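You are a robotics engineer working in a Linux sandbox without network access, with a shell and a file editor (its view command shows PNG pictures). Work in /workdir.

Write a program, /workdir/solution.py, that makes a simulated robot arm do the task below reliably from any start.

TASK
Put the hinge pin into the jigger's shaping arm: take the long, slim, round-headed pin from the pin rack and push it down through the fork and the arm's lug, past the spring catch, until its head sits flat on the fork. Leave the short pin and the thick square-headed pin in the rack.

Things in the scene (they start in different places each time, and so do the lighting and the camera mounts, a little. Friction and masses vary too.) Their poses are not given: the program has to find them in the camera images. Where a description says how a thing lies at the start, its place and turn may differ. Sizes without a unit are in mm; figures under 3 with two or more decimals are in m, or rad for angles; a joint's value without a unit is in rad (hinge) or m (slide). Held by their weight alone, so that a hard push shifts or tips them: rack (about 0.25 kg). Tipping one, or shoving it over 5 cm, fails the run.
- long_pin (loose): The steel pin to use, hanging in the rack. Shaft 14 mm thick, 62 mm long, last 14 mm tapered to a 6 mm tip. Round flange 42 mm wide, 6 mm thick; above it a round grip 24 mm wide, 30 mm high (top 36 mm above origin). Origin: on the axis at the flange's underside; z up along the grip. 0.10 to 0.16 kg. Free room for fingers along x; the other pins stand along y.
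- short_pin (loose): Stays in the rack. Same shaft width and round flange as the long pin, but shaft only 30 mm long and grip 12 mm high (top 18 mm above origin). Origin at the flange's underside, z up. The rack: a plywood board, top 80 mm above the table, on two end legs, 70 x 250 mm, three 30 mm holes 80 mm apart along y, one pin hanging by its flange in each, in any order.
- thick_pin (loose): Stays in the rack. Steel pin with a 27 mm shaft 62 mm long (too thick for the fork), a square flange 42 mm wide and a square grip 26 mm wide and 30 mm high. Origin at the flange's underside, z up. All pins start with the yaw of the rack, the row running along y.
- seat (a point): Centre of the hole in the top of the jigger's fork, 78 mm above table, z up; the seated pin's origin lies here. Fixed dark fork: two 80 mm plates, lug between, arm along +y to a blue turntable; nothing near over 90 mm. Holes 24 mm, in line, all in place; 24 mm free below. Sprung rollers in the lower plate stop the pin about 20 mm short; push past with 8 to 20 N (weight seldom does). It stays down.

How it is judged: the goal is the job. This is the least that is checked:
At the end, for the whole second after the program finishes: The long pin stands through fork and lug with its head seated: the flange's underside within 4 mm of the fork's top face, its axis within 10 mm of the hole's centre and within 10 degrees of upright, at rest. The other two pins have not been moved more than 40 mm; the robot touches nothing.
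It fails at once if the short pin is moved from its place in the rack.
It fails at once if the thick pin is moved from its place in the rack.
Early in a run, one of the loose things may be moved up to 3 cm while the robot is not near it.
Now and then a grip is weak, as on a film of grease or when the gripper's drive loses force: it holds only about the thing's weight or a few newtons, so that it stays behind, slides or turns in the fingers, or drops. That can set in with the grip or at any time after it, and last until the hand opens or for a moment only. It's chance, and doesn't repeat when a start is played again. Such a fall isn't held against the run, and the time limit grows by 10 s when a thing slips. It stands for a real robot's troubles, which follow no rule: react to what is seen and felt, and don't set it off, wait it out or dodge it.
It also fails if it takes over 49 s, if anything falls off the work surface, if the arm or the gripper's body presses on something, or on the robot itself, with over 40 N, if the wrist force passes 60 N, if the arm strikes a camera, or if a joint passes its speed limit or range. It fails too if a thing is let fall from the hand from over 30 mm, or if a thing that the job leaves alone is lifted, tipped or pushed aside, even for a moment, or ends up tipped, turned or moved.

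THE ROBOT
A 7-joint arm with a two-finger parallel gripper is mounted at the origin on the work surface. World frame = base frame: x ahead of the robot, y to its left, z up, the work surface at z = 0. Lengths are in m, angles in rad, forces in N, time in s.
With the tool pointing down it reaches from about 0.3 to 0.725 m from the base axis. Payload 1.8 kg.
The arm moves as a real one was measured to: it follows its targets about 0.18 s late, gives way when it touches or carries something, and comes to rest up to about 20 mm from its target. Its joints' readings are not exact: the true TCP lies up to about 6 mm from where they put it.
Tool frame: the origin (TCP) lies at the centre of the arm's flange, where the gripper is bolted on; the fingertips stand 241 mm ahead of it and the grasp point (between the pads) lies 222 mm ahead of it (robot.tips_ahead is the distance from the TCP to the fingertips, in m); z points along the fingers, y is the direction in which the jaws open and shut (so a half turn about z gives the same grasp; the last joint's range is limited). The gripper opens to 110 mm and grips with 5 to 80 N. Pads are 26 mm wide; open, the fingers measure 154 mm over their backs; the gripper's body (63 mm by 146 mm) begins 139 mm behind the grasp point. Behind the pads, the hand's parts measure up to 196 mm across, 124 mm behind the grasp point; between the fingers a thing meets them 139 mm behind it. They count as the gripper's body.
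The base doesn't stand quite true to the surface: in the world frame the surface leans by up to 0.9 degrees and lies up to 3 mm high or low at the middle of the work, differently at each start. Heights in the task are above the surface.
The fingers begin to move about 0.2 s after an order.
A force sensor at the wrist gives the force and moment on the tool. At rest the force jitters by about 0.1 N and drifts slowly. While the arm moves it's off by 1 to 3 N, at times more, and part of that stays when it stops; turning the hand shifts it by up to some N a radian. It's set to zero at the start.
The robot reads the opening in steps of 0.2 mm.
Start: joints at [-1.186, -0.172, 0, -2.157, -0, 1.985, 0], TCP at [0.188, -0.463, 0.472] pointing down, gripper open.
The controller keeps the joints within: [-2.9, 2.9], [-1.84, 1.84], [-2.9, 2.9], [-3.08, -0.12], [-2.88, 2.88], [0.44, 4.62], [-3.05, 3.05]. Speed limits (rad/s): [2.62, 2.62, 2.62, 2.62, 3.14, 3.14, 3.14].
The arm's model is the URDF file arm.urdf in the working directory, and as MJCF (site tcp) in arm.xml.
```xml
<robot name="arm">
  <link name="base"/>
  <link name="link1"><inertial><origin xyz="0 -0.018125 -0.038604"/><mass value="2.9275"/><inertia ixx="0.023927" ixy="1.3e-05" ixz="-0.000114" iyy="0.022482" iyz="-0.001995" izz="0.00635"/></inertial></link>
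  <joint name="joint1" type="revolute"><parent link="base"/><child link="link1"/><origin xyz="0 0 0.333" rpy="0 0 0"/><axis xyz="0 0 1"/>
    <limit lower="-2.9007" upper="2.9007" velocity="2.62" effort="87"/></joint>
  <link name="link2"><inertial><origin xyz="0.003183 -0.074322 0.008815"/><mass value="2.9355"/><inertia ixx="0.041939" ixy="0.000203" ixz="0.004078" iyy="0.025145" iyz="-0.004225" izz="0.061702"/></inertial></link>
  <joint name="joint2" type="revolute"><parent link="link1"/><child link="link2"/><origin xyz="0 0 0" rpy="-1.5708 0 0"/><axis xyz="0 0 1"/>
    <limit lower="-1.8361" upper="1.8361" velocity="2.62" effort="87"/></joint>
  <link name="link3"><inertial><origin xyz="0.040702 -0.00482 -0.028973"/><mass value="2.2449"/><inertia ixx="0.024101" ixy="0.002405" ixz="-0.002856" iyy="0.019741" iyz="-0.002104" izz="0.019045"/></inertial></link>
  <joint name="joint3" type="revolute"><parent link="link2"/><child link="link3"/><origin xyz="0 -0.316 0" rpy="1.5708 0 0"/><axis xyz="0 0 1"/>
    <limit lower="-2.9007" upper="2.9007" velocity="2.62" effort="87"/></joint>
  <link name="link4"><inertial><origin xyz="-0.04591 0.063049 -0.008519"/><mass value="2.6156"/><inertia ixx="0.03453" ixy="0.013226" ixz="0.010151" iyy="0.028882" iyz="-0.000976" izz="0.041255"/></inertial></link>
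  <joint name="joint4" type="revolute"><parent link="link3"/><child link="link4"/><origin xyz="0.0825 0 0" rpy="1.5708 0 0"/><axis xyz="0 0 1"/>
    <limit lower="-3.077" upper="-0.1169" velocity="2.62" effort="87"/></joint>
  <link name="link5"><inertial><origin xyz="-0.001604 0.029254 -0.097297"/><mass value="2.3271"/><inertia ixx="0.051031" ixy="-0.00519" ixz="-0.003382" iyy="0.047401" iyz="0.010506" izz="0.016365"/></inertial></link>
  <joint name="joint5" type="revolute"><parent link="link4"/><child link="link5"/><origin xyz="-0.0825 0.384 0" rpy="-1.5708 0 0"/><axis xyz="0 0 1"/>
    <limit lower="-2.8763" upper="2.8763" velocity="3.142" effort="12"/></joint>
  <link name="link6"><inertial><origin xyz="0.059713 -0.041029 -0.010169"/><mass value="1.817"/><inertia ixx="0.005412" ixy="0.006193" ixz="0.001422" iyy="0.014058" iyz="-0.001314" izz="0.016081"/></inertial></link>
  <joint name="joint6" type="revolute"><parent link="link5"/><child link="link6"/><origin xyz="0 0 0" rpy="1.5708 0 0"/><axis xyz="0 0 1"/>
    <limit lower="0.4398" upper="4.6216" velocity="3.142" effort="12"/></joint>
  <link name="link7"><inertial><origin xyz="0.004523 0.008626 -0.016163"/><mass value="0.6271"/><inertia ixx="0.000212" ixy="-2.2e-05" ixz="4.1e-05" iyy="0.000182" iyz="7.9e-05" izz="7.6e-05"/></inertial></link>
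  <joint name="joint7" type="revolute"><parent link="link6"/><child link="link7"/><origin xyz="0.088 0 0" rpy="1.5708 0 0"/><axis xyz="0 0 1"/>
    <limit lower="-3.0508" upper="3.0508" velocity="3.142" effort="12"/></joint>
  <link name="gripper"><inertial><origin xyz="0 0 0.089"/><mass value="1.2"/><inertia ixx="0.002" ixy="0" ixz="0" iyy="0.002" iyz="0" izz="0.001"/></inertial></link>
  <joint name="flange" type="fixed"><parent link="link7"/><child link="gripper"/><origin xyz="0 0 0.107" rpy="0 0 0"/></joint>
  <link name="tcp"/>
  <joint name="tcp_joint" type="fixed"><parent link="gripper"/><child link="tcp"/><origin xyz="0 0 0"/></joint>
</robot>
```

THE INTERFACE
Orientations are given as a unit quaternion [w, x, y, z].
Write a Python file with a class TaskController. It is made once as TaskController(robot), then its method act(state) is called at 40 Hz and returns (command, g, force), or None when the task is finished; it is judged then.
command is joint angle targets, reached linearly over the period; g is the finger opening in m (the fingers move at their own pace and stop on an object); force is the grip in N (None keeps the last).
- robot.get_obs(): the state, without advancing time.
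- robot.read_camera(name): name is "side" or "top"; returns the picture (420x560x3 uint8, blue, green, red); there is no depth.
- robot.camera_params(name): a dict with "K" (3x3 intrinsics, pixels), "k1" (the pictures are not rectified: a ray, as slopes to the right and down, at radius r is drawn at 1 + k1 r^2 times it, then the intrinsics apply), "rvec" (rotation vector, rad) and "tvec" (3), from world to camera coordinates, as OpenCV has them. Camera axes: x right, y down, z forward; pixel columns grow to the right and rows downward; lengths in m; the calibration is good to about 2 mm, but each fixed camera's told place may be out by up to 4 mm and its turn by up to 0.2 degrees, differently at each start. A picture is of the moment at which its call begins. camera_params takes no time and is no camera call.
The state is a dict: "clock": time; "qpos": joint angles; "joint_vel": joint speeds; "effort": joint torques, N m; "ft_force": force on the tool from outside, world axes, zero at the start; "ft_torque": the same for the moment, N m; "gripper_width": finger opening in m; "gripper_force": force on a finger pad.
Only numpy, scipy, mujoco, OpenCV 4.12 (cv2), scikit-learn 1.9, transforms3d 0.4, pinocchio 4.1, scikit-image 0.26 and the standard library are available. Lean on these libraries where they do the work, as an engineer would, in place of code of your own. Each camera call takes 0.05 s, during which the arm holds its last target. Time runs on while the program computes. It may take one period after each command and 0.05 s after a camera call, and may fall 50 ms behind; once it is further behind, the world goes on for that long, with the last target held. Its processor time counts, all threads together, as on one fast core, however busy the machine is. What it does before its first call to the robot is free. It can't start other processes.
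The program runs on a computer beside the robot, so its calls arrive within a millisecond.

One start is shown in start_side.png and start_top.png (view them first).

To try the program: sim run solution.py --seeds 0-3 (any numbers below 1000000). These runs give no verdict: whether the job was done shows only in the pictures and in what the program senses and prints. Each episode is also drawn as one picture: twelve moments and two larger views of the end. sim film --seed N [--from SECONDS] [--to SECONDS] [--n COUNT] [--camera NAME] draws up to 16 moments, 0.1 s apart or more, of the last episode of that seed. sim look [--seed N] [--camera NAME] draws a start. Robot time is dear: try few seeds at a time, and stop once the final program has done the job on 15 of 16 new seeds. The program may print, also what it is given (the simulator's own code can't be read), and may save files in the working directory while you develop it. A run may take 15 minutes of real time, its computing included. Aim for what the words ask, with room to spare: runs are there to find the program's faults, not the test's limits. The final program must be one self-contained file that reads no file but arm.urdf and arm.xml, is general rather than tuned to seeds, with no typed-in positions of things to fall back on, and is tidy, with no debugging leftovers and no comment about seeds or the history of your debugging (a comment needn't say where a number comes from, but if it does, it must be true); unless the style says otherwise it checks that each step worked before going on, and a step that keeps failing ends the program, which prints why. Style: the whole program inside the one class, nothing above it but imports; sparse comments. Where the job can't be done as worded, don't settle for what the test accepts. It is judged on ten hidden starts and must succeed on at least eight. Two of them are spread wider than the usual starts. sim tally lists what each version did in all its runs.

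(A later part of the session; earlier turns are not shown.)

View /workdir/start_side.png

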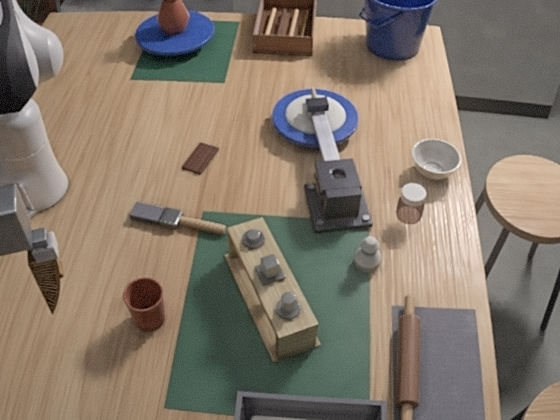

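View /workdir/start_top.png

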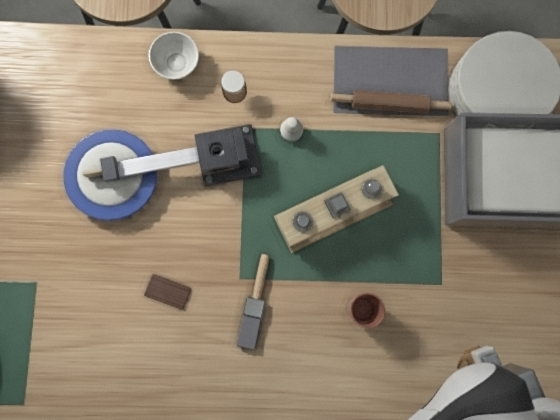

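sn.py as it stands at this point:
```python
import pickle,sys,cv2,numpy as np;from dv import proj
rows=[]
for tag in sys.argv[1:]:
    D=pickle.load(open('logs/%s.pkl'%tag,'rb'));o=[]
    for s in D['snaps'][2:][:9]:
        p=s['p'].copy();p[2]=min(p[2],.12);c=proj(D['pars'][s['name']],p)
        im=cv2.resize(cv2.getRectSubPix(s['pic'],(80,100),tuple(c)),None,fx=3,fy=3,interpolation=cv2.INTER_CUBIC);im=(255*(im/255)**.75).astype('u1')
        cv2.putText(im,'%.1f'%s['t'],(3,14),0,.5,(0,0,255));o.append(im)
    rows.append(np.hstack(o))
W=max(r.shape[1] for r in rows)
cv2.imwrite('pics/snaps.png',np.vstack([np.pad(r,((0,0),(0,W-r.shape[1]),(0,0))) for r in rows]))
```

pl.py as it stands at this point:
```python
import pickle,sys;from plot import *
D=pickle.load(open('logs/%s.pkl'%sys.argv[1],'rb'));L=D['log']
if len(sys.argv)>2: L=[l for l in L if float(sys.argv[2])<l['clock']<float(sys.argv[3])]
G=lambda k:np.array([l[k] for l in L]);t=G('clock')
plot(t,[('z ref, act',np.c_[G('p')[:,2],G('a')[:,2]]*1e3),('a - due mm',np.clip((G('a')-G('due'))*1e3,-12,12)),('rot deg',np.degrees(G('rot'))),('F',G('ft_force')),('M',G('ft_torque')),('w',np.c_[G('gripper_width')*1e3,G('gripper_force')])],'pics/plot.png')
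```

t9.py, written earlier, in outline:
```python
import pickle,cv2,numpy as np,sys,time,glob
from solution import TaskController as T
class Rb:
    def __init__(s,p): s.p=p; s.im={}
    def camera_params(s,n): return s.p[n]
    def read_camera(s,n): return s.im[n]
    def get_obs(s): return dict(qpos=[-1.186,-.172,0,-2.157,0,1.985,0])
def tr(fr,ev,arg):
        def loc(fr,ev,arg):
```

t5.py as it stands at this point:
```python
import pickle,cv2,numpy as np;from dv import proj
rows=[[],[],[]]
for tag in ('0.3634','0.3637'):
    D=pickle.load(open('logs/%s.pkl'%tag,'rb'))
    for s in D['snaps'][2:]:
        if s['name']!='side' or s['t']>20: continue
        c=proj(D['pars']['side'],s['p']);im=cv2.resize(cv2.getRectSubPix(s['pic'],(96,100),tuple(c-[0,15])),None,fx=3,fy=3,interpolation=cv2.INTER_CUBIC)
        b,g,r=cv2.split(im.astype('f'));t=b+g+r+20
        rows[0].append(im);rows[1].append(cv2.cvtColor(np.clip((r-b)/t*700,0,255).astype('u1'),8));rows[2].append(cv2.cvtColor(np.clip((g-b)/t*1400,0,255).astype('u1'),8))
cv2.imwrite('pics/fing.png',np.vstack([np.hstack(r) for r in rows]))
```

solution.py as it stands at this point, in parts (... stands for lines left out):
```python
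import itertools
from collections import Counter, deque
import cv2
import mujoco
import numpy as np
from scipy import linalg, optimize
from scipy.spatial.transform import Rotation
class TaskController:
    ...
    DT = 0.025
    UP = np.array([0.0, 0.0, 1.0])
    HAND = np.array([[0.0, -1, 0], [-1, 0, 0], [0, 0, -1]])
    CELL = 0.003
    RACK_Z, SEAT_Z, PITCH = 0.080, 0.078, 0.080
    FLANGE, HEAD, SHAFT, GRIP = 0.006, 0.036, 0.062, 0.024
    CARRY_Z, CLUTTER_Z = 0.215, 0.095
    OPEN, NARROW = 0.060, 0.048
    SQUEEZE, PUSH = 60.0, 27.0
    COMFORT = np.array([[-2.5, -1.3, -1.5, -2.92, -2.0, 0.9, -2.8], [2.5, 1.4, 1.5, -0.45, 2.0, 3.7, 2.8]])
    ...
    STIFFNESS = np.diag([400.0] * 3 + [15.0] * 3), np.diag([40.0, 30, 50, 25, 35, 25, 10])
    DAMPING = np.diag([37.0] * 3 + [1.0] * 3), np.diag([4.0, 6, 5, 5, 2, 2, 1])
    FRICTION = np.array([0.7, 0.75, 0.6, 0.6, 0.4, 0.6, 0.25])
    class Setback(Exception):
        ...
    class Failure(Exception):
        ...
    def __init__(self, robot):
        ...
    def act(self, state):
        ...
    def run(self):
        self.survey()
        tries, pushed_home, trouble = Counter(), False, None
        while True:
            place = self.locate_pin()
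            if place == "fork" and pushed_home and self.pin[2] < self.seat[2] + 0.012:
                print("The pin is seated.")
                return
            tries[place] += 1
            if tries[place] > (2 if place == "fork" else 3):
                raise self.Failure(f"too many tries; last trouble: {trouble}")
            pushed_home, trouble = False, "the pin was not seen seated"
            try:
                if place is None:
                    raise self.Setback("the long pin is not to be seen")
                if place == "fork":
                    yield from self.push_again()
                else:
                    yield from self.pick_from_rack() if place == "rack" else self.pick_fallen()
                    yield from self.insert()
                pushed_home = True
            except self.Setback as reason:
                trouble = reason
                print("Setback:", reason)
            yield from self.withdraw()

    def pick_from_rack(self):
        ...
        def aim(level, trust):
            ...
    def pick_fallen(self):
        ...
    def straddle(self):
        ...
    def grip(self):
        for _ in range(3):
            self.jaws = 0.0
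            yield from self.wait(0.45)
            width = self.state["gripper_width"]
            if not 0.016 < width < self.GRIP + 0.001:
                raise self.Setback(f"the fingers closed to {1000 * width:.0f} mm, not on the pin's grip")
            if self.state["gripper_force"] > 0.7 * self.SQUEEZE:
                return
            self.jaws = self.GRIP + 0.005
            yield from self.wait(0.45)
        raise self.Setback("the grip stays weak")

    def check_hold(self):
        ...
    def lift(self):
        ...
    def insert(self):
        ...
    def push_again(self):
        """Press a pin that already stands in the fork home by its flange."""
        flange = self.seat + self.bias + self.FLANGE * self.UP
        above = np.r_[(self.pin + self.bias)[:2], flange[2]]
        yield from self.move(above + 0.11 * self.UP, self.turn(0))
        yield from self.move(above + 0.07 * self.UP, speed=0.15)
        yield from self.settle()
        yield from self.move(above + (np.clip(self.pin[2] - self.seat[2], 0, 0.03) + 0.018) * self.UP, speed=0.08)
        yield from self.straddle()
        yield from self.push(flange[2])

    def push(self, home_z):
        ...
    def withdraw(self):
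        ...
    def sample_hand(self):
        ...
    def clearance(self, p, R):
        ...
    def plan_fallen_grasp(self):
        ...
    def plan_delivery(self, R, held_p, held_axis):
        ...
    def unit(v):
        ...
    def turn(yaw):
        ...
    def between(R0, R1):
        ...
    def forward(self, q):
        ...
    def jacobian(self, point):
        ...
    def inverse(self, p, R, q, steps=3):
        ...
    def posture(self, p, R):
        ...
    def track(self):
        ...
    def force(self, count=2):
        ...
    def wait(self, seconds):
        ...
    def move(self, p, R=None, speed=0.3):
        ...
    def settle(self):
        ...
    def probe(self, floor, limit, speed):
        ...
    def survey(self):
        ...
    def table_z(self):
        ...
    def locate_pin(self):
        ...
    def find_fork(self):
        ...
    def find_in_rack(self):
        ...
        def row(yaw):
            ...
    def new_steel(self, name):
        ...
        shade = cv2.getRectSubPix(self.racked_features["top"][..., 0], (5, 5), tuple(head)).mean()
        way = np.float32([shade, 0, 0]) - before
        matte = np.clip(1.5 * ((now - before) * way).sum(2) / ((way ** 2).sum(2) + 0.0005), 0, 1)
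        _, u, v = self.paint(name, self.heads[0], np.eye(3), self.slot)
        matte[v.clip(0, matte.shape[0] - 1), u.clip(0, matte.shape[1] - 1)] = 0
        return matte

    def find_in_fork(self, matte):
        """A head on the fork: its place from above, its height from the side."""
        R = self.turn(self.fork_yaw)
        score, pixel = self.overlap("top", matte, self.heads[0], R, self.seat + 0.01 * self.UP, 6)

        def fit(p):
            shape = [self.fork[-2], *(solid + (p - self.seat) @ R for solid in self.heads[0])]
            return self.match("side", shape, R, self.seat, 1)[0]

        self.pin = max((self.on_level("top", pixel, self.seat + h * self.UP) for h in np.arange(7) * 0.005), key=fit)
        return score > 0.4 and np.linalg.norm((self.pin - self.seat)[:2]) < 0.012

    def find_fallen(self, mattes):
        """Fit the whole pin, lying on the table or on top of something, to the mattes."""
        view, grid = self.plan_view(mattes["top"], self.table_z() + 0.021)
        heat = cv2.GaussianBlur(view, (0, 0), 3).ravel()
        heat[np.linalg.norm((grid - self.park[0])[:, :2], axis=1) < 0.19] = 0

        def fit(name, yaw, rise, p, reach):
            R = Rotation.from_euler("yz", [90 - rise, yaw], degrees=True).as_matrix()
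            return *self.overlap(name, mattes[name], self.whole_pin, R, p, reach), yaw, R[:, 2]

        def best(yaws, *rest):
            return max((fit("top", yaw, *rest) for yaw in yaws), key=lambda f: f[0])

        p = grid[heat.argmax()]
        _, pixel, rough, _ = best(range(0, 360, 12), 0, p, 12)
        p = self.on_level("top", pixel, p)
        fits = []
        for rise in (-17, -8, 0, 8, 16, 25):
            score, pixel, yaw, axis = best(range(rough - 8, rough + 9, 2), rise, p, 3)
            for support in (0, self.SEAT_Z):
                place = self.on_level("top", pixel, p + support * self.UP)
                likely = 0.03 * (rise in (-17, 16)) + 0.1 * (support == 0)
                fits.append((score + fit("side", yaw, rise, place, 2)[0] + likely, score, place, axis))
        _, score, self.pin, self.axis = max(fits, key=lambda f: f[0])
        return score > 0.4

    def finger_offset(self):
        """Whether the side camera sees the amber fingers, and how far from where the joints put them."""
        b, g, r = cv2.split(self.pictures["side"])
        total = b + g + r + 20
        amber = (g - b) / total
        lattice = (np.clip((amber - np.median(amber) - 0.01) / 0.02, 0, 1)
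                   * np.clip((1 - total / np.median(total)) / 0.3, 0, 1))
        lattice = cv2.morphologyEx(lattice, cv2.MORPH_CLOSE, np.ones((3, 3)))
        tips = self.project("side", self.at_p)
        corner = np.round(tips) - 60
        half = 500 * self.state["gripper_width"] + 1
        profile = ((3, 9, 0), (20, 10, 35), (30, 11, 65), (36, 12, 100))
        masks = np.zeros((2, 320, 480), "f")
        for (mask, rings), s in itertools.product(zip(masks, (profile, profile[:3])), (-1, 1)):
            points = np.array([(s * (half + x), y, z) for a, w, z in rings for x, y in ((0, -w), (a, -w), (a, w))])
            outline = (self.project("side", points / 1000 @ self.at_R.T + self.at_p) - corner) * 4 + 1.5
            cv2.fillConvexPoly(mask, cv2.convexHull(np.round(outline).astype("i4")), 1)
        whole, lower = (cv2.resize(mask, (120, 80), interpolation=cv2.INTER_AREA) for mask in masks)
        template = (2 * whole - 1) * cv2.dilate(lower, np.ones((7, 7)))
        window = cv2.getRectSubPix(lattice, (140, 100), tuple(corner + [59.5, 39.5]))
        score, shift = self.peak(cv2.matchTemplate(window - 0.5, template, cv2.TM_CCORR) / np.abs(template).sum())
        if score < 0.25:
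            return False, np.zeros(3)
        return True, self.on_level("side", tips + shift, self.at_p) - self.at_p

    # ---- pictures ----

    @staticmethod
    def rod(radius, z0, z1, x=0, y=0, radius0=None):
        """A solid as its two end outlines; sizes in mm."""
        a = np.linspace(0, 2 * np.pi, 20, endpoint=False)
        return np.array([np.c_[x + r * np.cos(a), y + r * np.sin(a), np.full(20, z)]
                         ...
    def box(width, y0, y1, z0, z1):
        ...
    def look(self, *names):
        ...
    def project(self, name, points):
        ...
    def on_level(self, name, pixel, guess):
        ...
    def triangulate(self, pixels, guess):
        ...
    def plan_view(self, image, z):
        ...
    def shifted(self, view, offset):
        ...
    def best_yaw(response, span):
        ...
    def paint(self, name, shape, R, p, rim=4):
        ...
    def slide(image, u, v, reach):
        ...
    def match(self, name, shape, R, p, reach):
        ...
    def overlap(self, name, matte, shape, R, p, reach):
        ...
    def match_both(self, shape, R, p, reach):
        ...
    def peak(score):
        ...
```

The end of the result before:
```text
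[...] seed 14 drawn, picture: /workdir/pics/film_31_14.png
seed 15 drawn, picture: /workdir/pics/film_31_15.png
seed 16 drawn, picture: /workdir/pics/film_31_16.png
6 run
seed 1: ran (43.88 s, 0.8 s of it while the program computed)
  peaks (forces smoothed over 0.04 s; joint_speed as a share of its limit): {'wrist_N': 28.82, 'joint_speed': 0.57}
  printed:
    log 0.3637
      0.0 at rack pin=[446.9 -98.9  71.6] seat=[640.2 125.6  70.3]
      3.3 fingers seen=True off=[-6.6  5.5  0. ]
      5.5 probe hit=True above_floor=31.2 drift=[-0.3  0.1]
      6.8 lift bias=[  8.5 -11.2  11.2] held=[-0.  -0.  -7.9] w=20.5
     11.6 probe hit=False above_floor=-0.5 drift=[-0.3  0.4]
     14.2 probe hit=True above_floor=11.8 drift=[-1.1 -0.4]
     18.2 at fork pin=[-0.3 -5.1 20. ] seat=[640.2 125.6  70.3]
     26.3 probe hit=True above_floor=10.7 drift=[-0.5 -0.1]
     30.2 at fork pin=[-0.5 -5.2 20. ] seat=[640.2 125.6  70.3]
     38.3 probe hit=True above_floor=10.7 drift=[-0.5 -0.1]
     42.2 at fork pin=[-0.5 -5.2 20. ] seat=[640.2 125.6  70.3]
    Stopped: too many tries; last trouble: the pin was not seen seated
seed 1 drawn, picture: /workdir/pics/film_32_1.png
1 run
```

```bash
cd /workdir; python3 sn.py 0.3476 0.3552 0.3697 0.3623 0.3637; python3 pl.py 0.3476; python3 -c "
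import pickle,numpy as np
for tag in ('0.3476','0.3697','0.3623'):
    L=pickle.load(open('logs/%s.pkl'%tag,'rb'))['log']
    for l in L[::2]:
        if 6.2<l['clock']<8.2: print('%.2f w=%.1f gf=%.1f'%(l['clock'],l['gripper_width']*1e3,l['gripper_force']),end=' | ')
    print();print()
"
```

View /workdir/pics/snaps.png

View /workdir/pics/film_32_1.png

```text
6.25 w=28.5 gf=2.3 | 6.30 w=28.5 gf=2.0 | 6.35 w=28.5 gf=0.8 | 6.40 w=28.5 gf=0.2 | 6.45 w=28.5 gf=0.1 | 6.50 w=28.5 gf=0.1 | 6.55 w=28.5 gf=0.1 | 6.60 w=28.5 gf=0.1 | 6.65 w=28.5 gf=0.1 | 6.70 w=28.5 gf=0.1 | 6.75 w=28.5 gf=0.1 | 6.80 w=20.6 gf=61.6 | 6.85 w=20.6 gf=60.0 | 6.90 w=20.6 gf=60.0 | 6.95 w=20.6 gf=60.0 | 7.00 w=19.6 gf=33.5 | 7.05 w=22.2 gf=6.4 | 7.10 w=22.8 gf=4.4 | 7.15 w=22.8 gf=4.1 | 7.20 w=22.8 gf=4.1 | 7.25 w=26.7 gf=0.0 | 7.30 w=28.1 gf=0.0 | 7.35 w=28.7 gf=0.0 | 7.40 w=28.8 gf=0.0 | 7.45 w=29.0 gf=0.0 | 7.50 w=29.0 gf=0.0 | 7.55 w=29.0 gf=0.0 | 7.60 w=29.0 gf=0.0 | 7.65 w=29.0 gf=0.0 | 7.70 w=20.1 gf=43.0 | 7.75 w=18.3 gf=60.0 | 7.80 w=18.3 gf=60.0 | 7.85 w=18.3 gf=60.0 | 7.90 w=18.3 gf=60.0 | 7.95 w=18.3 gf=60.0 | 8.00 w=18.3 gf=60.0 | 8.05 w=18.3 gf=60.0 | 8.10 w=18.3 gf=60.0 | 8.15 w=18.3 gf=60.0 | 

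6.22 w=28.5 gf=0.0 | 6.27 w=28.5 gf=0.0 | 6.32 w=28.5 gf=0.0 | 6.37 w=28.5 gf=0.0 | 6.42 w=28.5 gf=0.0 | 6.47 w=28.5 gf=0.0 | 6.52 w=28.5 gf=0.0 | 6.57 w=25.5 gf=0.5 | 6.62 w=20.5 gf=60.0 | 6.67 w=20.5 gf=60.0 | 6.72 w=20.5 gf=60.0 | 6.77 w=19.0 gf=44.9 | 6.82 w=21.9 gf=8.4 | 6.87 w=22.4 gf=5.6 | 6.92 w=22.4 gf=5.3 | 6.97 w=22.6 gf=5.2 | 7.02 w=24.9 gf=0.0 | 7.07 w=27.6 gf=0.0 | 7.12 w=28.5 gf=0.0 | 7.17 w=28.8 gf=0.0 | 7.22 w=29.0 gf=0.0 | 7.27 w=29.0 gf=0.0 | 7.32 w=29.0 gf=0.0 | 7.37 w=29.0 gf=0.0 | 7.42 w=29.0 gf=0.0 | 7.47 w=26.0 gf=0.0 | 7.52 w=18.3 gf=60.1 | 7.57 w=18.3 gf=60.0 | 7.62 w=18.3 gf=60.0 | 7.67 w=18.3 gf=60.0 | 7.72 w=18.3 gf=60.0 | 7.77 w=18.3 gf=60.0 | 7.82 w=18.3 gf=60.0 | 7.87 w=18.3 gf=60.0 | 7.92 w=18.3 gf=60.0 | 7.97 w=18.3 gf=60.0 | 8.02 w=18.3 gf=60.0 | 8.07 w=18.3 gf=60.0 | 8.12 w=18.3 gf=60.0 | 8.17 w=18.3 gf=60.0 | 

6.23 w=28.5 gf=0.0 | 6.28 w=28.5 gf=0.1 | 6.33 w=28.5 gf=0.0 | 6.38 w=28.5 gf=0.1 | 6.43 w=28.5 gf=0.1 | 6.48 w=28.5 gf=0.1 | 6.53 w=20.6 gf=61.7 | 6.58 w=20.6 gf=60.0 | 6.63 w=20.6 gf=60.0 | 6.68 w=20.6 gf=60.0 | 6.73 w=19.8 gf=32.1 | 6.78 w=20.5 gf=24.3 | 6.83 w=20.6 gf=23.5 | 6.88 w=20.6 gf=23.4 | 6.93 w=20.6 gf=23.4 | 6.98 w=25.6 gf=0.0 | 7.03 w=27.8 gf=0.0 | 7.08 w=28.7 gf=0.0 | 7.13 w=28.8 gf=0.0 | 7.18 w=29.0 gf=0.0 | 7.23 w=29.0 gf=0.0 | 7.28 w=29.0 gf=0.0 | 7.33 w=29.0 gf=0.0 | 7.38 w=29.0 gf=0.0 | 7.43 w=20.1 gf=43.2 | 7.48 w=18.3 gf=60.0 | 7.53 w=18.3 gf=60.0 | 7.58 w=18.3 gf=60.0 | 7.63 w=18.3 gf=60.0 | 7.68 w=18.3 gf=60.0 | 7.73 w=18.3 gf=60.0 | 7.78 w=18.3 gf=60.0 | 7.83 w=18.3 gf=60.0 | 7.88 w=18.3 gf=60.0 | 7.93 w=18.3 gf=60.0 | 7.98 w=18.3 gf=60.0 | 8.03 w=18.3 gf=60.0 | 8.08 w=18.3 gf=60.0 | 8.13 w=18.3 gf=60.0 | 8.18 w=18.3 gf=60.0 |
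```

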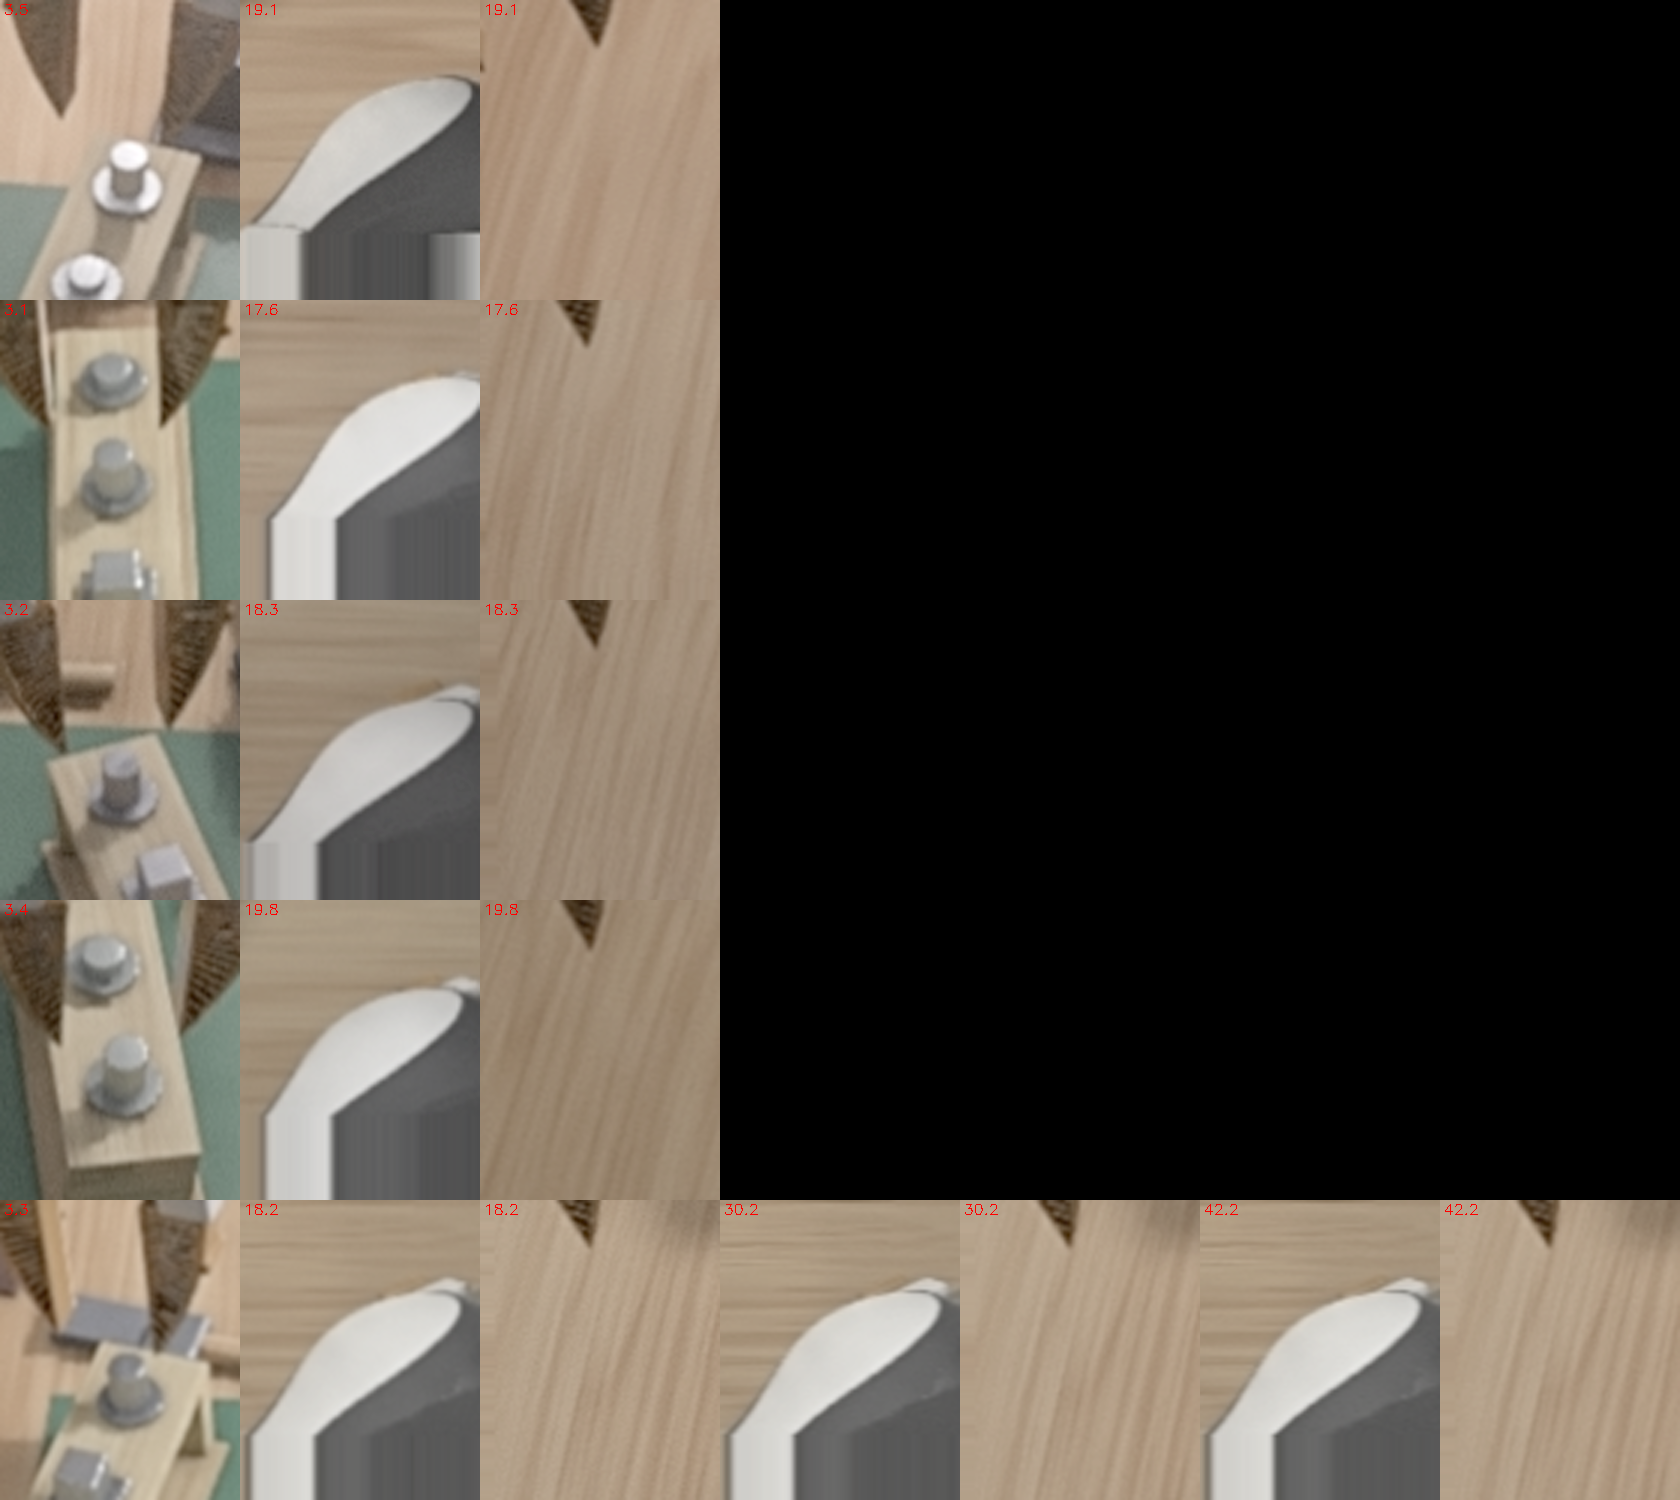

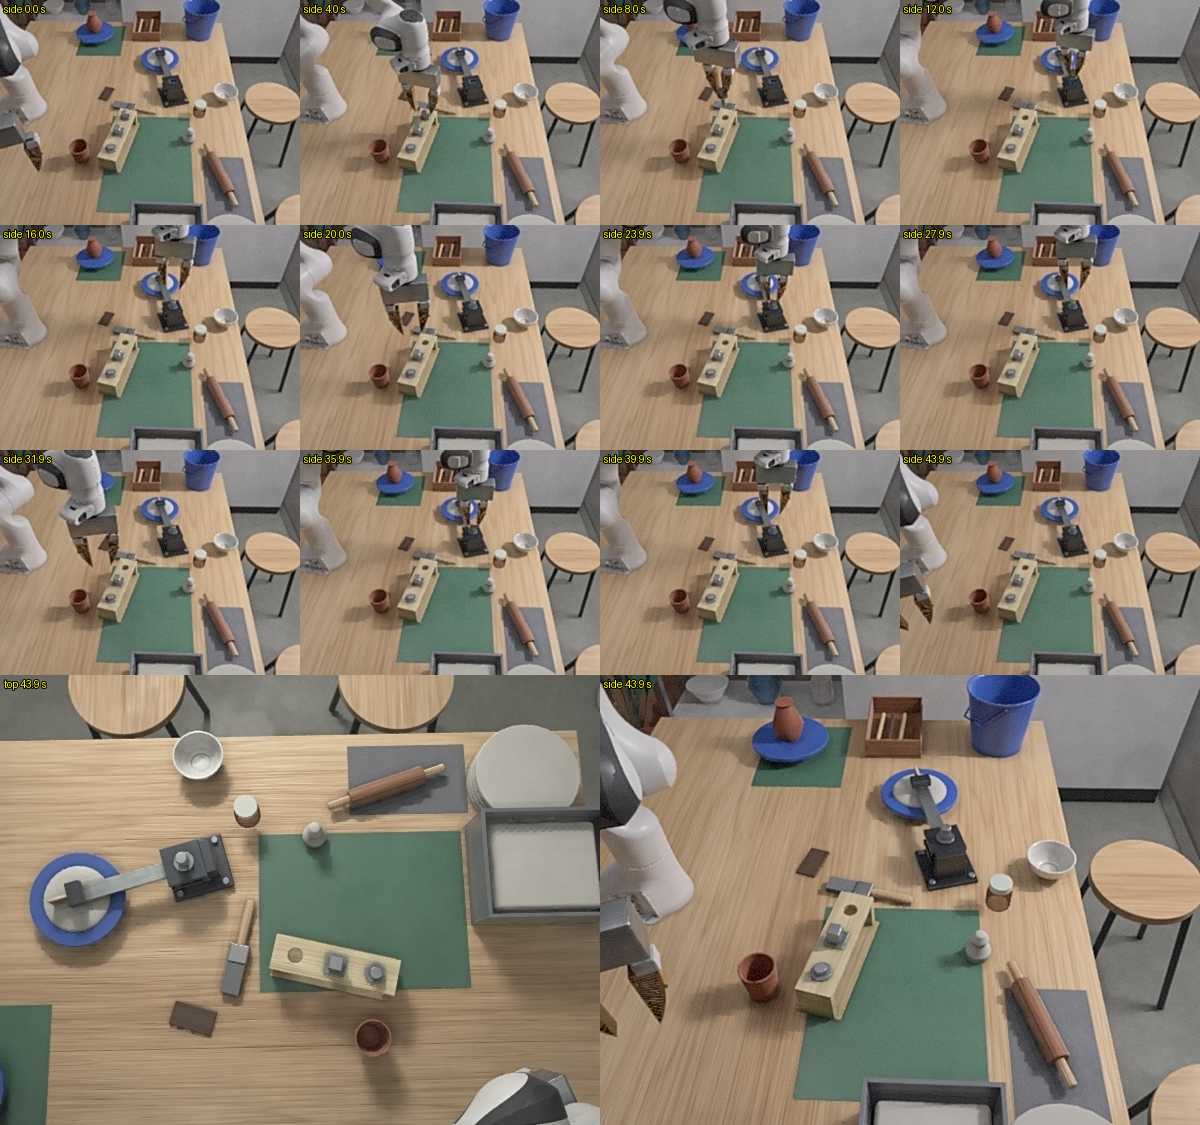

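```bash
cd /workdir; python3 - <<'E'
s=open('solution.py').read()
def cut(a,b,new):
    global s
    i=s.index(a);j=s.index(b,i) if b else len(s);s=s[:i]+new+s[j:]
s=s.replace(' and pushed_home and self.pin[2] < self.seat[2] + 0.012:',' and pushed_home:')
s=s.replace('"the pin was not seen seated"','"the pin was not seen in the fork"')
s=s.replace("if not 0.016 < width <","if not 0.014 < width <")
s=s.replace("above + (np.clip(self.pin[2] - self.seat[2], 0, 0.03) + 0.018) * self.UP","above + 0.026 * self.UP")
cut("    def find_in_fork","    def find_fallen",'''    def find_in_fork(self, matte):
        guess = self.seat + 0.01 * self.UP
        score, pixel = self.overlap("top", matte, self.heads[0], np.eye(3), guess, 6)
        self.pin = self.on_level("top", pixel, guess)
        return score > 0.4 and np.linalg.norm((self.pin - self.seat)[:2]) < 0.012

''')
cut("    def finger_offset","        tips = self.project",'''    def finger_offset(self):
        """Whether the side camera sees the fingers, and how far from where the joints put them."""
        b, g, r = cv2.split(self.pictures["side"])
        total = b + g + r + 20
        amber = (g - b) / total
        by_colour = (np.clip((amber - np.median(amber) - 0.01) / 0.02, 0, 1)
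                     * np.clip((1 - total / np.median(total)) / 0.3, 0, 1))
        by_shade = np.clip((self.racked_features["side"] - self.features["side"])[..., 0] / 0.025 - 0.5, 0, 1)
''')
cut("        window = cv2.getRectSubPix(lattice","    # ---- pictures",'''        # Glare washes out the fingers' colour, but they still darken what lay behind them.
        for cue in (by_colour, by_shade):
            cue = cv2.morphologyEx(cue, cv2.MORPH_CLOSE, np.ones((3, 3)))
            window = cv2.getRectSubPix(cue, (140, 100), tuple(corner + [59.5, 39.5]))
            score, shift = self.peak(cv2.matchTemplate(window - 0.5, template, cv2.TM_CCORR) / np.abs(template).sum())
            if score > 0.25:
                return True, self.on_level("side", tips + shift, self.at_p) - self.at_p
        return False, np.zeros(3)

''')
open('solution.py','w').write(s)
E
cat > t11.py <<'E'
from t9 import *
src=open('solution.py').read().replace("if score > 0.25:\n                return True, self.on_level(\"side\", tips + shift, self.at_p) - self.at_p","print('  %.2f'%score,(self.on_level('side', tips + shift, self.at_p) - self.at_p)[:2].round(4)*1000,end=''); self.win=window")
ns={};exec(src,ns);T=ns['TaskController'];o=[]
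for f in sorted(glob.glob('logs/*.pkl')):
    D=pickle.load(open(f,'rb'));rb=Rb(D['pars']);c=T(rb)
    rb.im={s['name']:s['pic'] for s in D['snaps'][:2]};c.look('top','side');c.racked_features=dict(c.features)
    s=D['snaps'][2];rb.im['side']=s['pic'];c.look('side');c.at_p,c.at_R,c.state=s['p'],s['R'],dict(gripper_width=s['w'])
    print(f,end='');c.finger_offset();print();o.append(cv2.resize((c.win*255).astype('u1'),None,fx=2,fy=2))
while len(o)%6: o.append(o[0]*0)
cv2.imwrite('pics/fing.png',np.vstack([np.hstack(o[i:i+6]) for i in range(0,len(o),6)]))
E
python3 t11.py
```

View /workdir/pics/fing.png

```text
logs/0.3366.pkl  0.46 [-4.8  2.6]  0.43 [-5.2  1.5]
logs/0.3476.pkl  0.17 [-3.7  5. ]  0.35 [-3.7  3.6]
logs/0.3499.pkl  0.40 [-4.2 -2.1]  0.42 [-3.5  0.5]
logs/0.3521.pkl  0.38 [-0.4 -1.2]  0.34 [-0.7 -1.2]
logs/0.3544.pkl  0.48 [1.2 3.7]  0.47 [1.8 3.3]
logs/0.3552.pkl  0.44 [-7.4  1.5]  0.40 [-7.7  3.8]
logs/0.3573.pkl  0.45 [-3.7  1.6]  0.46 [-3.7  2. ]
logs/0.3599.pkl  0.42 [-5.   0.7]  0.36 [-5.3 -0.9]
logs/0.3623.pkl  0.43 [-2.3 -4.4]  0.43 [-1.2 -2.5]
logs/0.3634.pkl  0.48 [-3.   1.6]  0.46 [-2.8  0.7]
logs/0.3637.pkl  0.39 [-3.9  1.6]  0.38 [-3.1 -1.4]
logs/0.3689.pkl  0.46 [-4.9  2.3]  0.41 [-5.3  3.3]
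logs/0.3697.pkl  0.38 [-3.4 -3.5]  0.35 [-3.3 -2.7]
logs/0.3855.pkl  0.34 [-3.1 -2.7]  0.40 [-4.1 -3.2]
logs/0.3924.pkl  0.45 [-5.9  1.5]  0.45 [-6.   2.6]
logs/0.3966.pkl  0.32 [-3.9  5.2]  0.30 [ 0.1 18.8]
logs/0.3984.pkl  0.43 [-1.5  0.4]  0.46 [-1.6  2.2]
```

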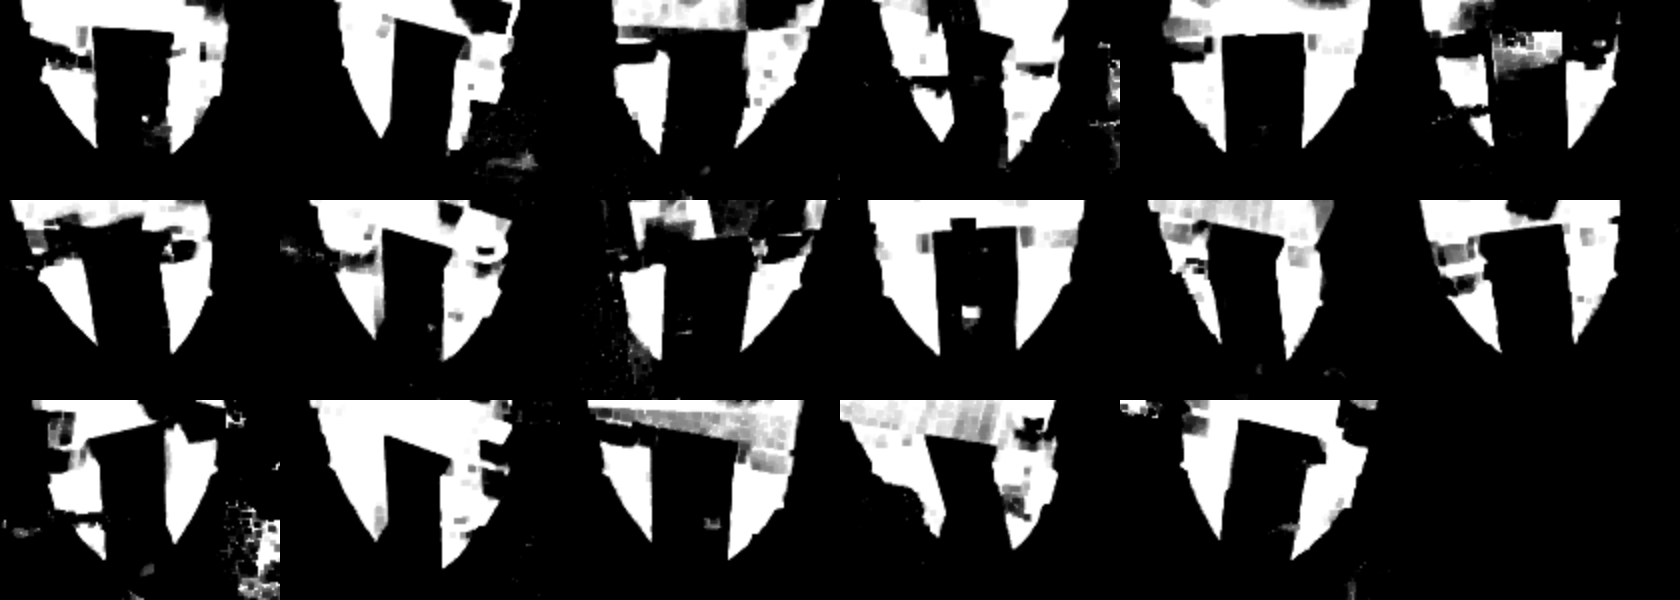

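```bash
cd /workdir; python3 - <<'E'
s=open('solution.py').read()
def cut(a,b,new):
    global s
    i=s.index(a);j=s.index(b,i) if b else len(s);s=s[:i]+new+s[j:]
cut("        # Glare washes","    # ---- pictures",'''        cue = cv2.morphologyEx((by_colour + by_shade) / 2, cv2.MORPH_CLOSE, np.ones((3, 3)))
        window = cv2.getRectSubPix(cue, (144, 104), tuple(corner + [59.5, 39.5]))
        score, shift = self.peak(cv2.matchTemplate(window - 0.5, template, cv2.TM_CCORR) / np.abs(template).sum())
        if score < 0.2:
            return False, np.zeros(3)
        return True, self.on_level("side", tips + shift, self.at_p) - self.at_p

''')
s=s.replace("        by_shade = np.clip(","        # Glare washes out the fingers' colour, but they still darken what lay behind them.\n        by_shade = np.clip(")
open('solution.py','w').write(s)
s=open('t11.py').read()
i=s.index("src=");j=s.index("ns={}")
s=s[:i]+'''src=open('solution.py').read().replace("if score < 0.2:","self.win=window;print('  %.2f'%score,(self.on_level('side', tips + shift, self.at_p) - self.at_p)[:2].round(4)*1000,end='')\\n        if score < 0.2:")\n'''+s[j:]
open('t11.py','w').write(s)
E
python3 t11.py
cat > drop.py <<'E'

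_B2=TaskController
class TaskController(_B2):
    def insert(s):
        g=super().insert()
        if not hasattr(s,'dropped'):
            s.dropped=0; p0=s.p; frac=.03+.45*((float(s.tag)*1e4*.618)%1); D=np.linalg.norm((s.seat-p0)[:2])
            for _ in g:
                if s.dropped or np.linalg.norm(s.p-p0)>frac*D:
                    s.dropped+=1; s.jaws=.03 if s.dropped<12 else 0.
                yield
        else: yield from g
    def plan_fallen_grasp(s):
        r=super().plan_fallen_grasp(); s.note('grasp',p=r[0],z=r[1][:,2],gap=s.clearance(*r[:2])); return r
E
cat solution.py harness.py drop.py > dev.py; sim run dev.py --seeds 17-22 | grep -v fingers
```

```text
logs/0.3366.pkl  0.44 [-5.   1.9]
logs/0.3476.pkl  0.26 [-3.7  4.2]
logs/0.3499.pkl  0.40 [-3.7 -0.2]
logs/0.3521.pkl  0.36 [-0.4 -1.2]
logs/0.3544.pkl  0.48 [1.5 3.5]
logs/0.3552.pkl  0.42 [-7.6  2.7]
logs/0.3573.pkl  0.46 [-3.7  1.8]
logs/0.3599.pkl  0.39 [-5.1 -0.1]
logs/0.3623.pkl  0.43 [-1.5 -2.7]
logs/0.3634.pkl  0.47 [-2.9  1.2]
logs/0.3637.pkl  0.38 [-3.4  0.2]
logs/0.3689.pkl  0.43 [-5.2  2.8]
logs/0.3697.pkl  0.37 [-3.4 -3.1]
logs/0.3855.pkl  0.36 [-3.6 -3.3]
logs/0.3924.pkl  0.45 [-6.   1.9]
logs/0.3966.pkl  0.30 [-0.4 16.8]
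logs/0.3984.pkl  0.44 [-1.6  1.5]
seed 17: ran (36.27 s, 0.84 s of it while the program computed)
  peaks (forces smoothed over 0.04 s; joint_speed as a share of its limit): {'wrist_N': 26.83, 'joint_speed': 0.53}
  printed:
    log 0.3820
      0.0 at rack pin=[ 567.3 -291.9   72.6] seat=[494.2 -10.9  76. ]
      5.5 probe hit=True above_floor=29.4 drift=[-0.1 -0. ]
      6.7 lift bias=[ 8.  -4.4  9.4] held=[-0.  -0.  -8.7] w=20.5
     11.8 at fallen pin=[ 404.5 -194.6   16.4] seat=[494.2 -10.9  76. ] axis=[591.8 757.5 275.6]
     11.8 grasp p=[ 425.5 -182.2   24.6] z=[353.1 452.  819.2] gap=8.7
     17.2 probe hit=False above_floor=-0.7 drift=[0.1 0. ]
     18.0 probe hit=False above_floor=-0. drift=[ 0.4 -0. ]
     19.3 lift bias=[ 8.  -4.4  9.4] held=[ -0.  -18.3 -11.3] w=19.9
     24.6 probe hit=True above_floor=10.7 drift=[1.8 1. ]
     26.2 probe hit=True above_floor=11. drift=[1.5 0.6]
     28.0 probe hit=False above_floor=-0.3 drift=[-1.5 -0.3]
     31.3 probe hit=True above_floor=8.6 drift=[1.2 0.4]
     34.6 at fork pin=[-2.1 -4.1 10. ] seat=[494.2 -10.9  76. ]
    The pin is seated.
seed 18: stopped at 49.00 s: out of time (49.0 s, 0.94 s of it while the program computed)
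  peaks (forces smoothed over 0.04 s; joint_speed as a share of its limit): {'wrist_N': 38.31, 'joint_speed': 1.01}
  printed:
    log 0.3513
      0.0 at rack pin=[ 538.9 -356.6   79.4] seat=[641.1 207.2  83.5]
      5.6 probe hit=True above_floor=25.1 drift=[-0.1  0. ]
      6.8 lift bias=[ 4.9 -3.3  5.1] held=[-0.  -0.  -8.4] w=20.5
     13.5 at fallen pin=[ 569.5 -228.   102. ] seat=[641.1 207.2  83.5] axis=[-198.8 -935.4 -292.4]
     13.5 grasp p=[ 569.9 -252.1   93.3] z=[-119.3 -561.   819.2] gap=0.1
     17.1 probe hit=False above_floor=-0.4 drift=[-1.  -0.6]
     17.9 probe hit=False above_floor=-0.6 drift=[-0.5 -0.5]
     19.2 lift bias=[ 4.9 -3.3  5.1] held=[ 0.  25.6 -0.3] w=22.1
     25.2 probe hit=False above_floor=-0.5 drift=[0.  0.3]
     27.1 probe hit=False above_floor=-0.2 drift=[0.1 0.1]
    Setback: the push ended -15 mm above the seat
     31.3 at fallen pin=[763.7  92.8  24. ] seat=[641.1 207.2  83.5] axis=[-166.9 -946.7  275.6]
     31.3 grasp p=[764.9  68.4  27.9] z=[ -99.6 -564.9  819.2] gap=23.6
     36.9 probe hit=False above_floor=-0.2 drift=[0.4 1.2]
     37.7 probe hit=False above_floor=-0.2 drift=[-0.2 -1.3]
     39.1 lift bias=[ 4.9 -3.3  5.1] held=[ -0.  -18.6 -11.1] w=24.
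     45.1 probe hit=False above_floor=-0.3 drift=[ 0.1 -0.2]
     48.3 probe hit=True above_floor=10.6 drift=[-0.7  0.5]
seed 19: ran (39.92 s, 0.89 s of it while the program computed)
  peaks (forces smoothed over 0.04 s; joint_speed as a share of its limit): {'wrist_N': 27.04, 'joint_speed': 0.59}
  printed:
    log 0.3688
      0.0 at rack pin=[ 434.5 -378.    70.9] seat=[604.8 172.8  78. ]
      5.5 probe hit=True above_floor=28.6 drift=[0.5 0. ]
      6.3 lift bias=[-2.7 -1.5  8.6] held=[-0.  -0.  -6.8] w=20.6
     13.2 at fallen pin=[371.2 -24.6  17.2] seat=[604.8 172.8  78. ] axis=[777.7 565.  275.6]
     13.2 grasp p=[385.7 -13.5  24.6] z=[464.  337.1 819.2] gap=23.6
     17.9 probe hit=False above_floor=-1.2 drift=[-0.1  0. ]
     18.7 probe hit=False above_floor=-0.5 drift=[0.6 0.3]
     20.0 lift bias=[-2.7 -1.5  8.6] held=[  0.   17.8 -12.5] w=19.9
     25.6 probe hit=True above_floor=14.1 drift=[2.1 1.4]
     27.2 probe hit=True above_floor=13.8 drift=[0.6 0.7]
     29.1 probe hit=True above_floor=14.3 drift=[1.2 1. ]
     30.9 probe hit=False above_floor=-0.5 drift=[-0.9  0.2]
     34.5 probe hit=True above_floor=14.9 drift=[ 3.4 -5. ]
     38.2 at fork pin=[-3.9  5.3 10. ] seat=[604.8 172.8  78. ]
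    The pin is seated.
seed 20: ran (34.58 s, 0.88 s of it while the program computed)
  peaks (forces smoothed over 0.04 s; joint_speed as a share of its limit): {'wrist_N': 25.79, 'joint_speed': 0.55}
  printed:
    log 0.3680
      0.0 at rack pin=[ 474.8 -268.1   79.2] seat=[621.7   0.4  77.7]
      5.5 probe hit=True above_floor=24.9 drift=[-0.2 -0.1]
      6.3 lift bias=[3.6 2.2 4.9] held=[-0.  -0.  -6.9] w=20.6
     11.6 at fallen pin=[446.1 -64.4  20.4] seat=[621.7   0.4  77.7] axis=[ 389.   873.6 -292.4]
     11.6 grasp p=[458.4 -42.8  11.5] z=[233.3 524.  819.2] gap=11.
     16.6 probe hit=False above_floor=-1.1 drift=[0.4 0. ]
     17.4 probe hit=False above_floor=-0.5 drift=[0.2 0.1]
     18.7 lift bias=[3.6 2.2 4.9] held=[-0.  25.7 -0.3] w=20.3
     24.8 probe hit=False above_floor=-0.6 drift=[-0.4 -0.9]
     28.6 probe hit=True above_floor=9.2 drift=[-3.2 -0.5]
     32.9 at fork pin=[-1.9  2.2 10. ] seat=[621.7   0.4  77.7]
    The pin is seated.
seed 21: ran (34.66 s, 0.83 s of it while the program computed)
  peaks (forces smoothed over 0.04 s; joint_speed as a share of its limit): {'wrist_N': 27.12, 'joint_speed': 0.56}
  printed:
    log 0.3956
      0.0 at rack pin=[ 510.9 -216.3   78.2] seat=[495.5  53.2  75.6]
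      5.7 probe hit=True above_floor=27. drift=[0.5 0.5]
      6.9 lift bias=[-0.8 -4.7  7. ] held=[-0. -0. -8.] w=20.5
     12.5 at fallen pin=[579.3 205.   18.9] seat=[495.5  53.2  75.6] axis=[-961.3    0.   275.6]
     12.5 grasp p=[554.4 200.3  25.6] z=[-258.8    0.   965.9] gap=6.3
     18.1 probe hit=False above_floor=-0.6 drift=[ 0.3 -0.6]
     18.9 probe hit=False above_floor=-0.4 drift=[0.4 0.1]
     20.2 lift bias=[-0.8 -4.7  7. ] held=[ -0.  -23.1  -5.6] w=20.1
     26.4 probe hit=False above_floor=-0.7 drift=[0.2 0. ]
     29.6 probe hit=True above_floor=8. drift=[ 0.8 -0.8]
     33.0 at fork pin=[-2.   4.8 10. ] seat=[495.5  53.2  75.6]
    The pin is seated.
seed 22: ran (14.06 s, 0.76 s of it while the program computed)
  peaks (forces smoothed over 0.04 s; joint_speed as a share of its limit): {'wrist_N': 5.45, 'joint_speed': 0.52}
  printed:
    log 0.3603
      0.0 at rack pin=[ 520.8 -127.9   81.7] seat=[569.1 123.6  77.9]
      6.2 probe hit=True above_floor=19.4 drift=[0.2 0.2]
      7.0 lift bias=[ 4.4 -2.3 -0.6] held=[-0.  -0.  -6.7] w=20.6
     12.3 at fallen pin=[567.5 -47.2  21.7] seat=[569.1 123.6  77.9] axis=[ 297.  -914.2  275.6]
    Stopped: the fallen pin lies where the hand can't take it
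seed 17 drawn, picture: /workdir/pics/film_38_17.png
seed 18 drawn, picture: /workdir/pics/film_38_18.png
seed 19 drawn, picture: /workdir/pics/film_38_19.png
seed 20 drawn, picture: /workdir/pics/film_38_20.png
seed 21 drawn, picture: /workdir/pics/film_38_21.png
seed 22 drawn, picture: /workdir/pics/film_38_22.png
6 run
```

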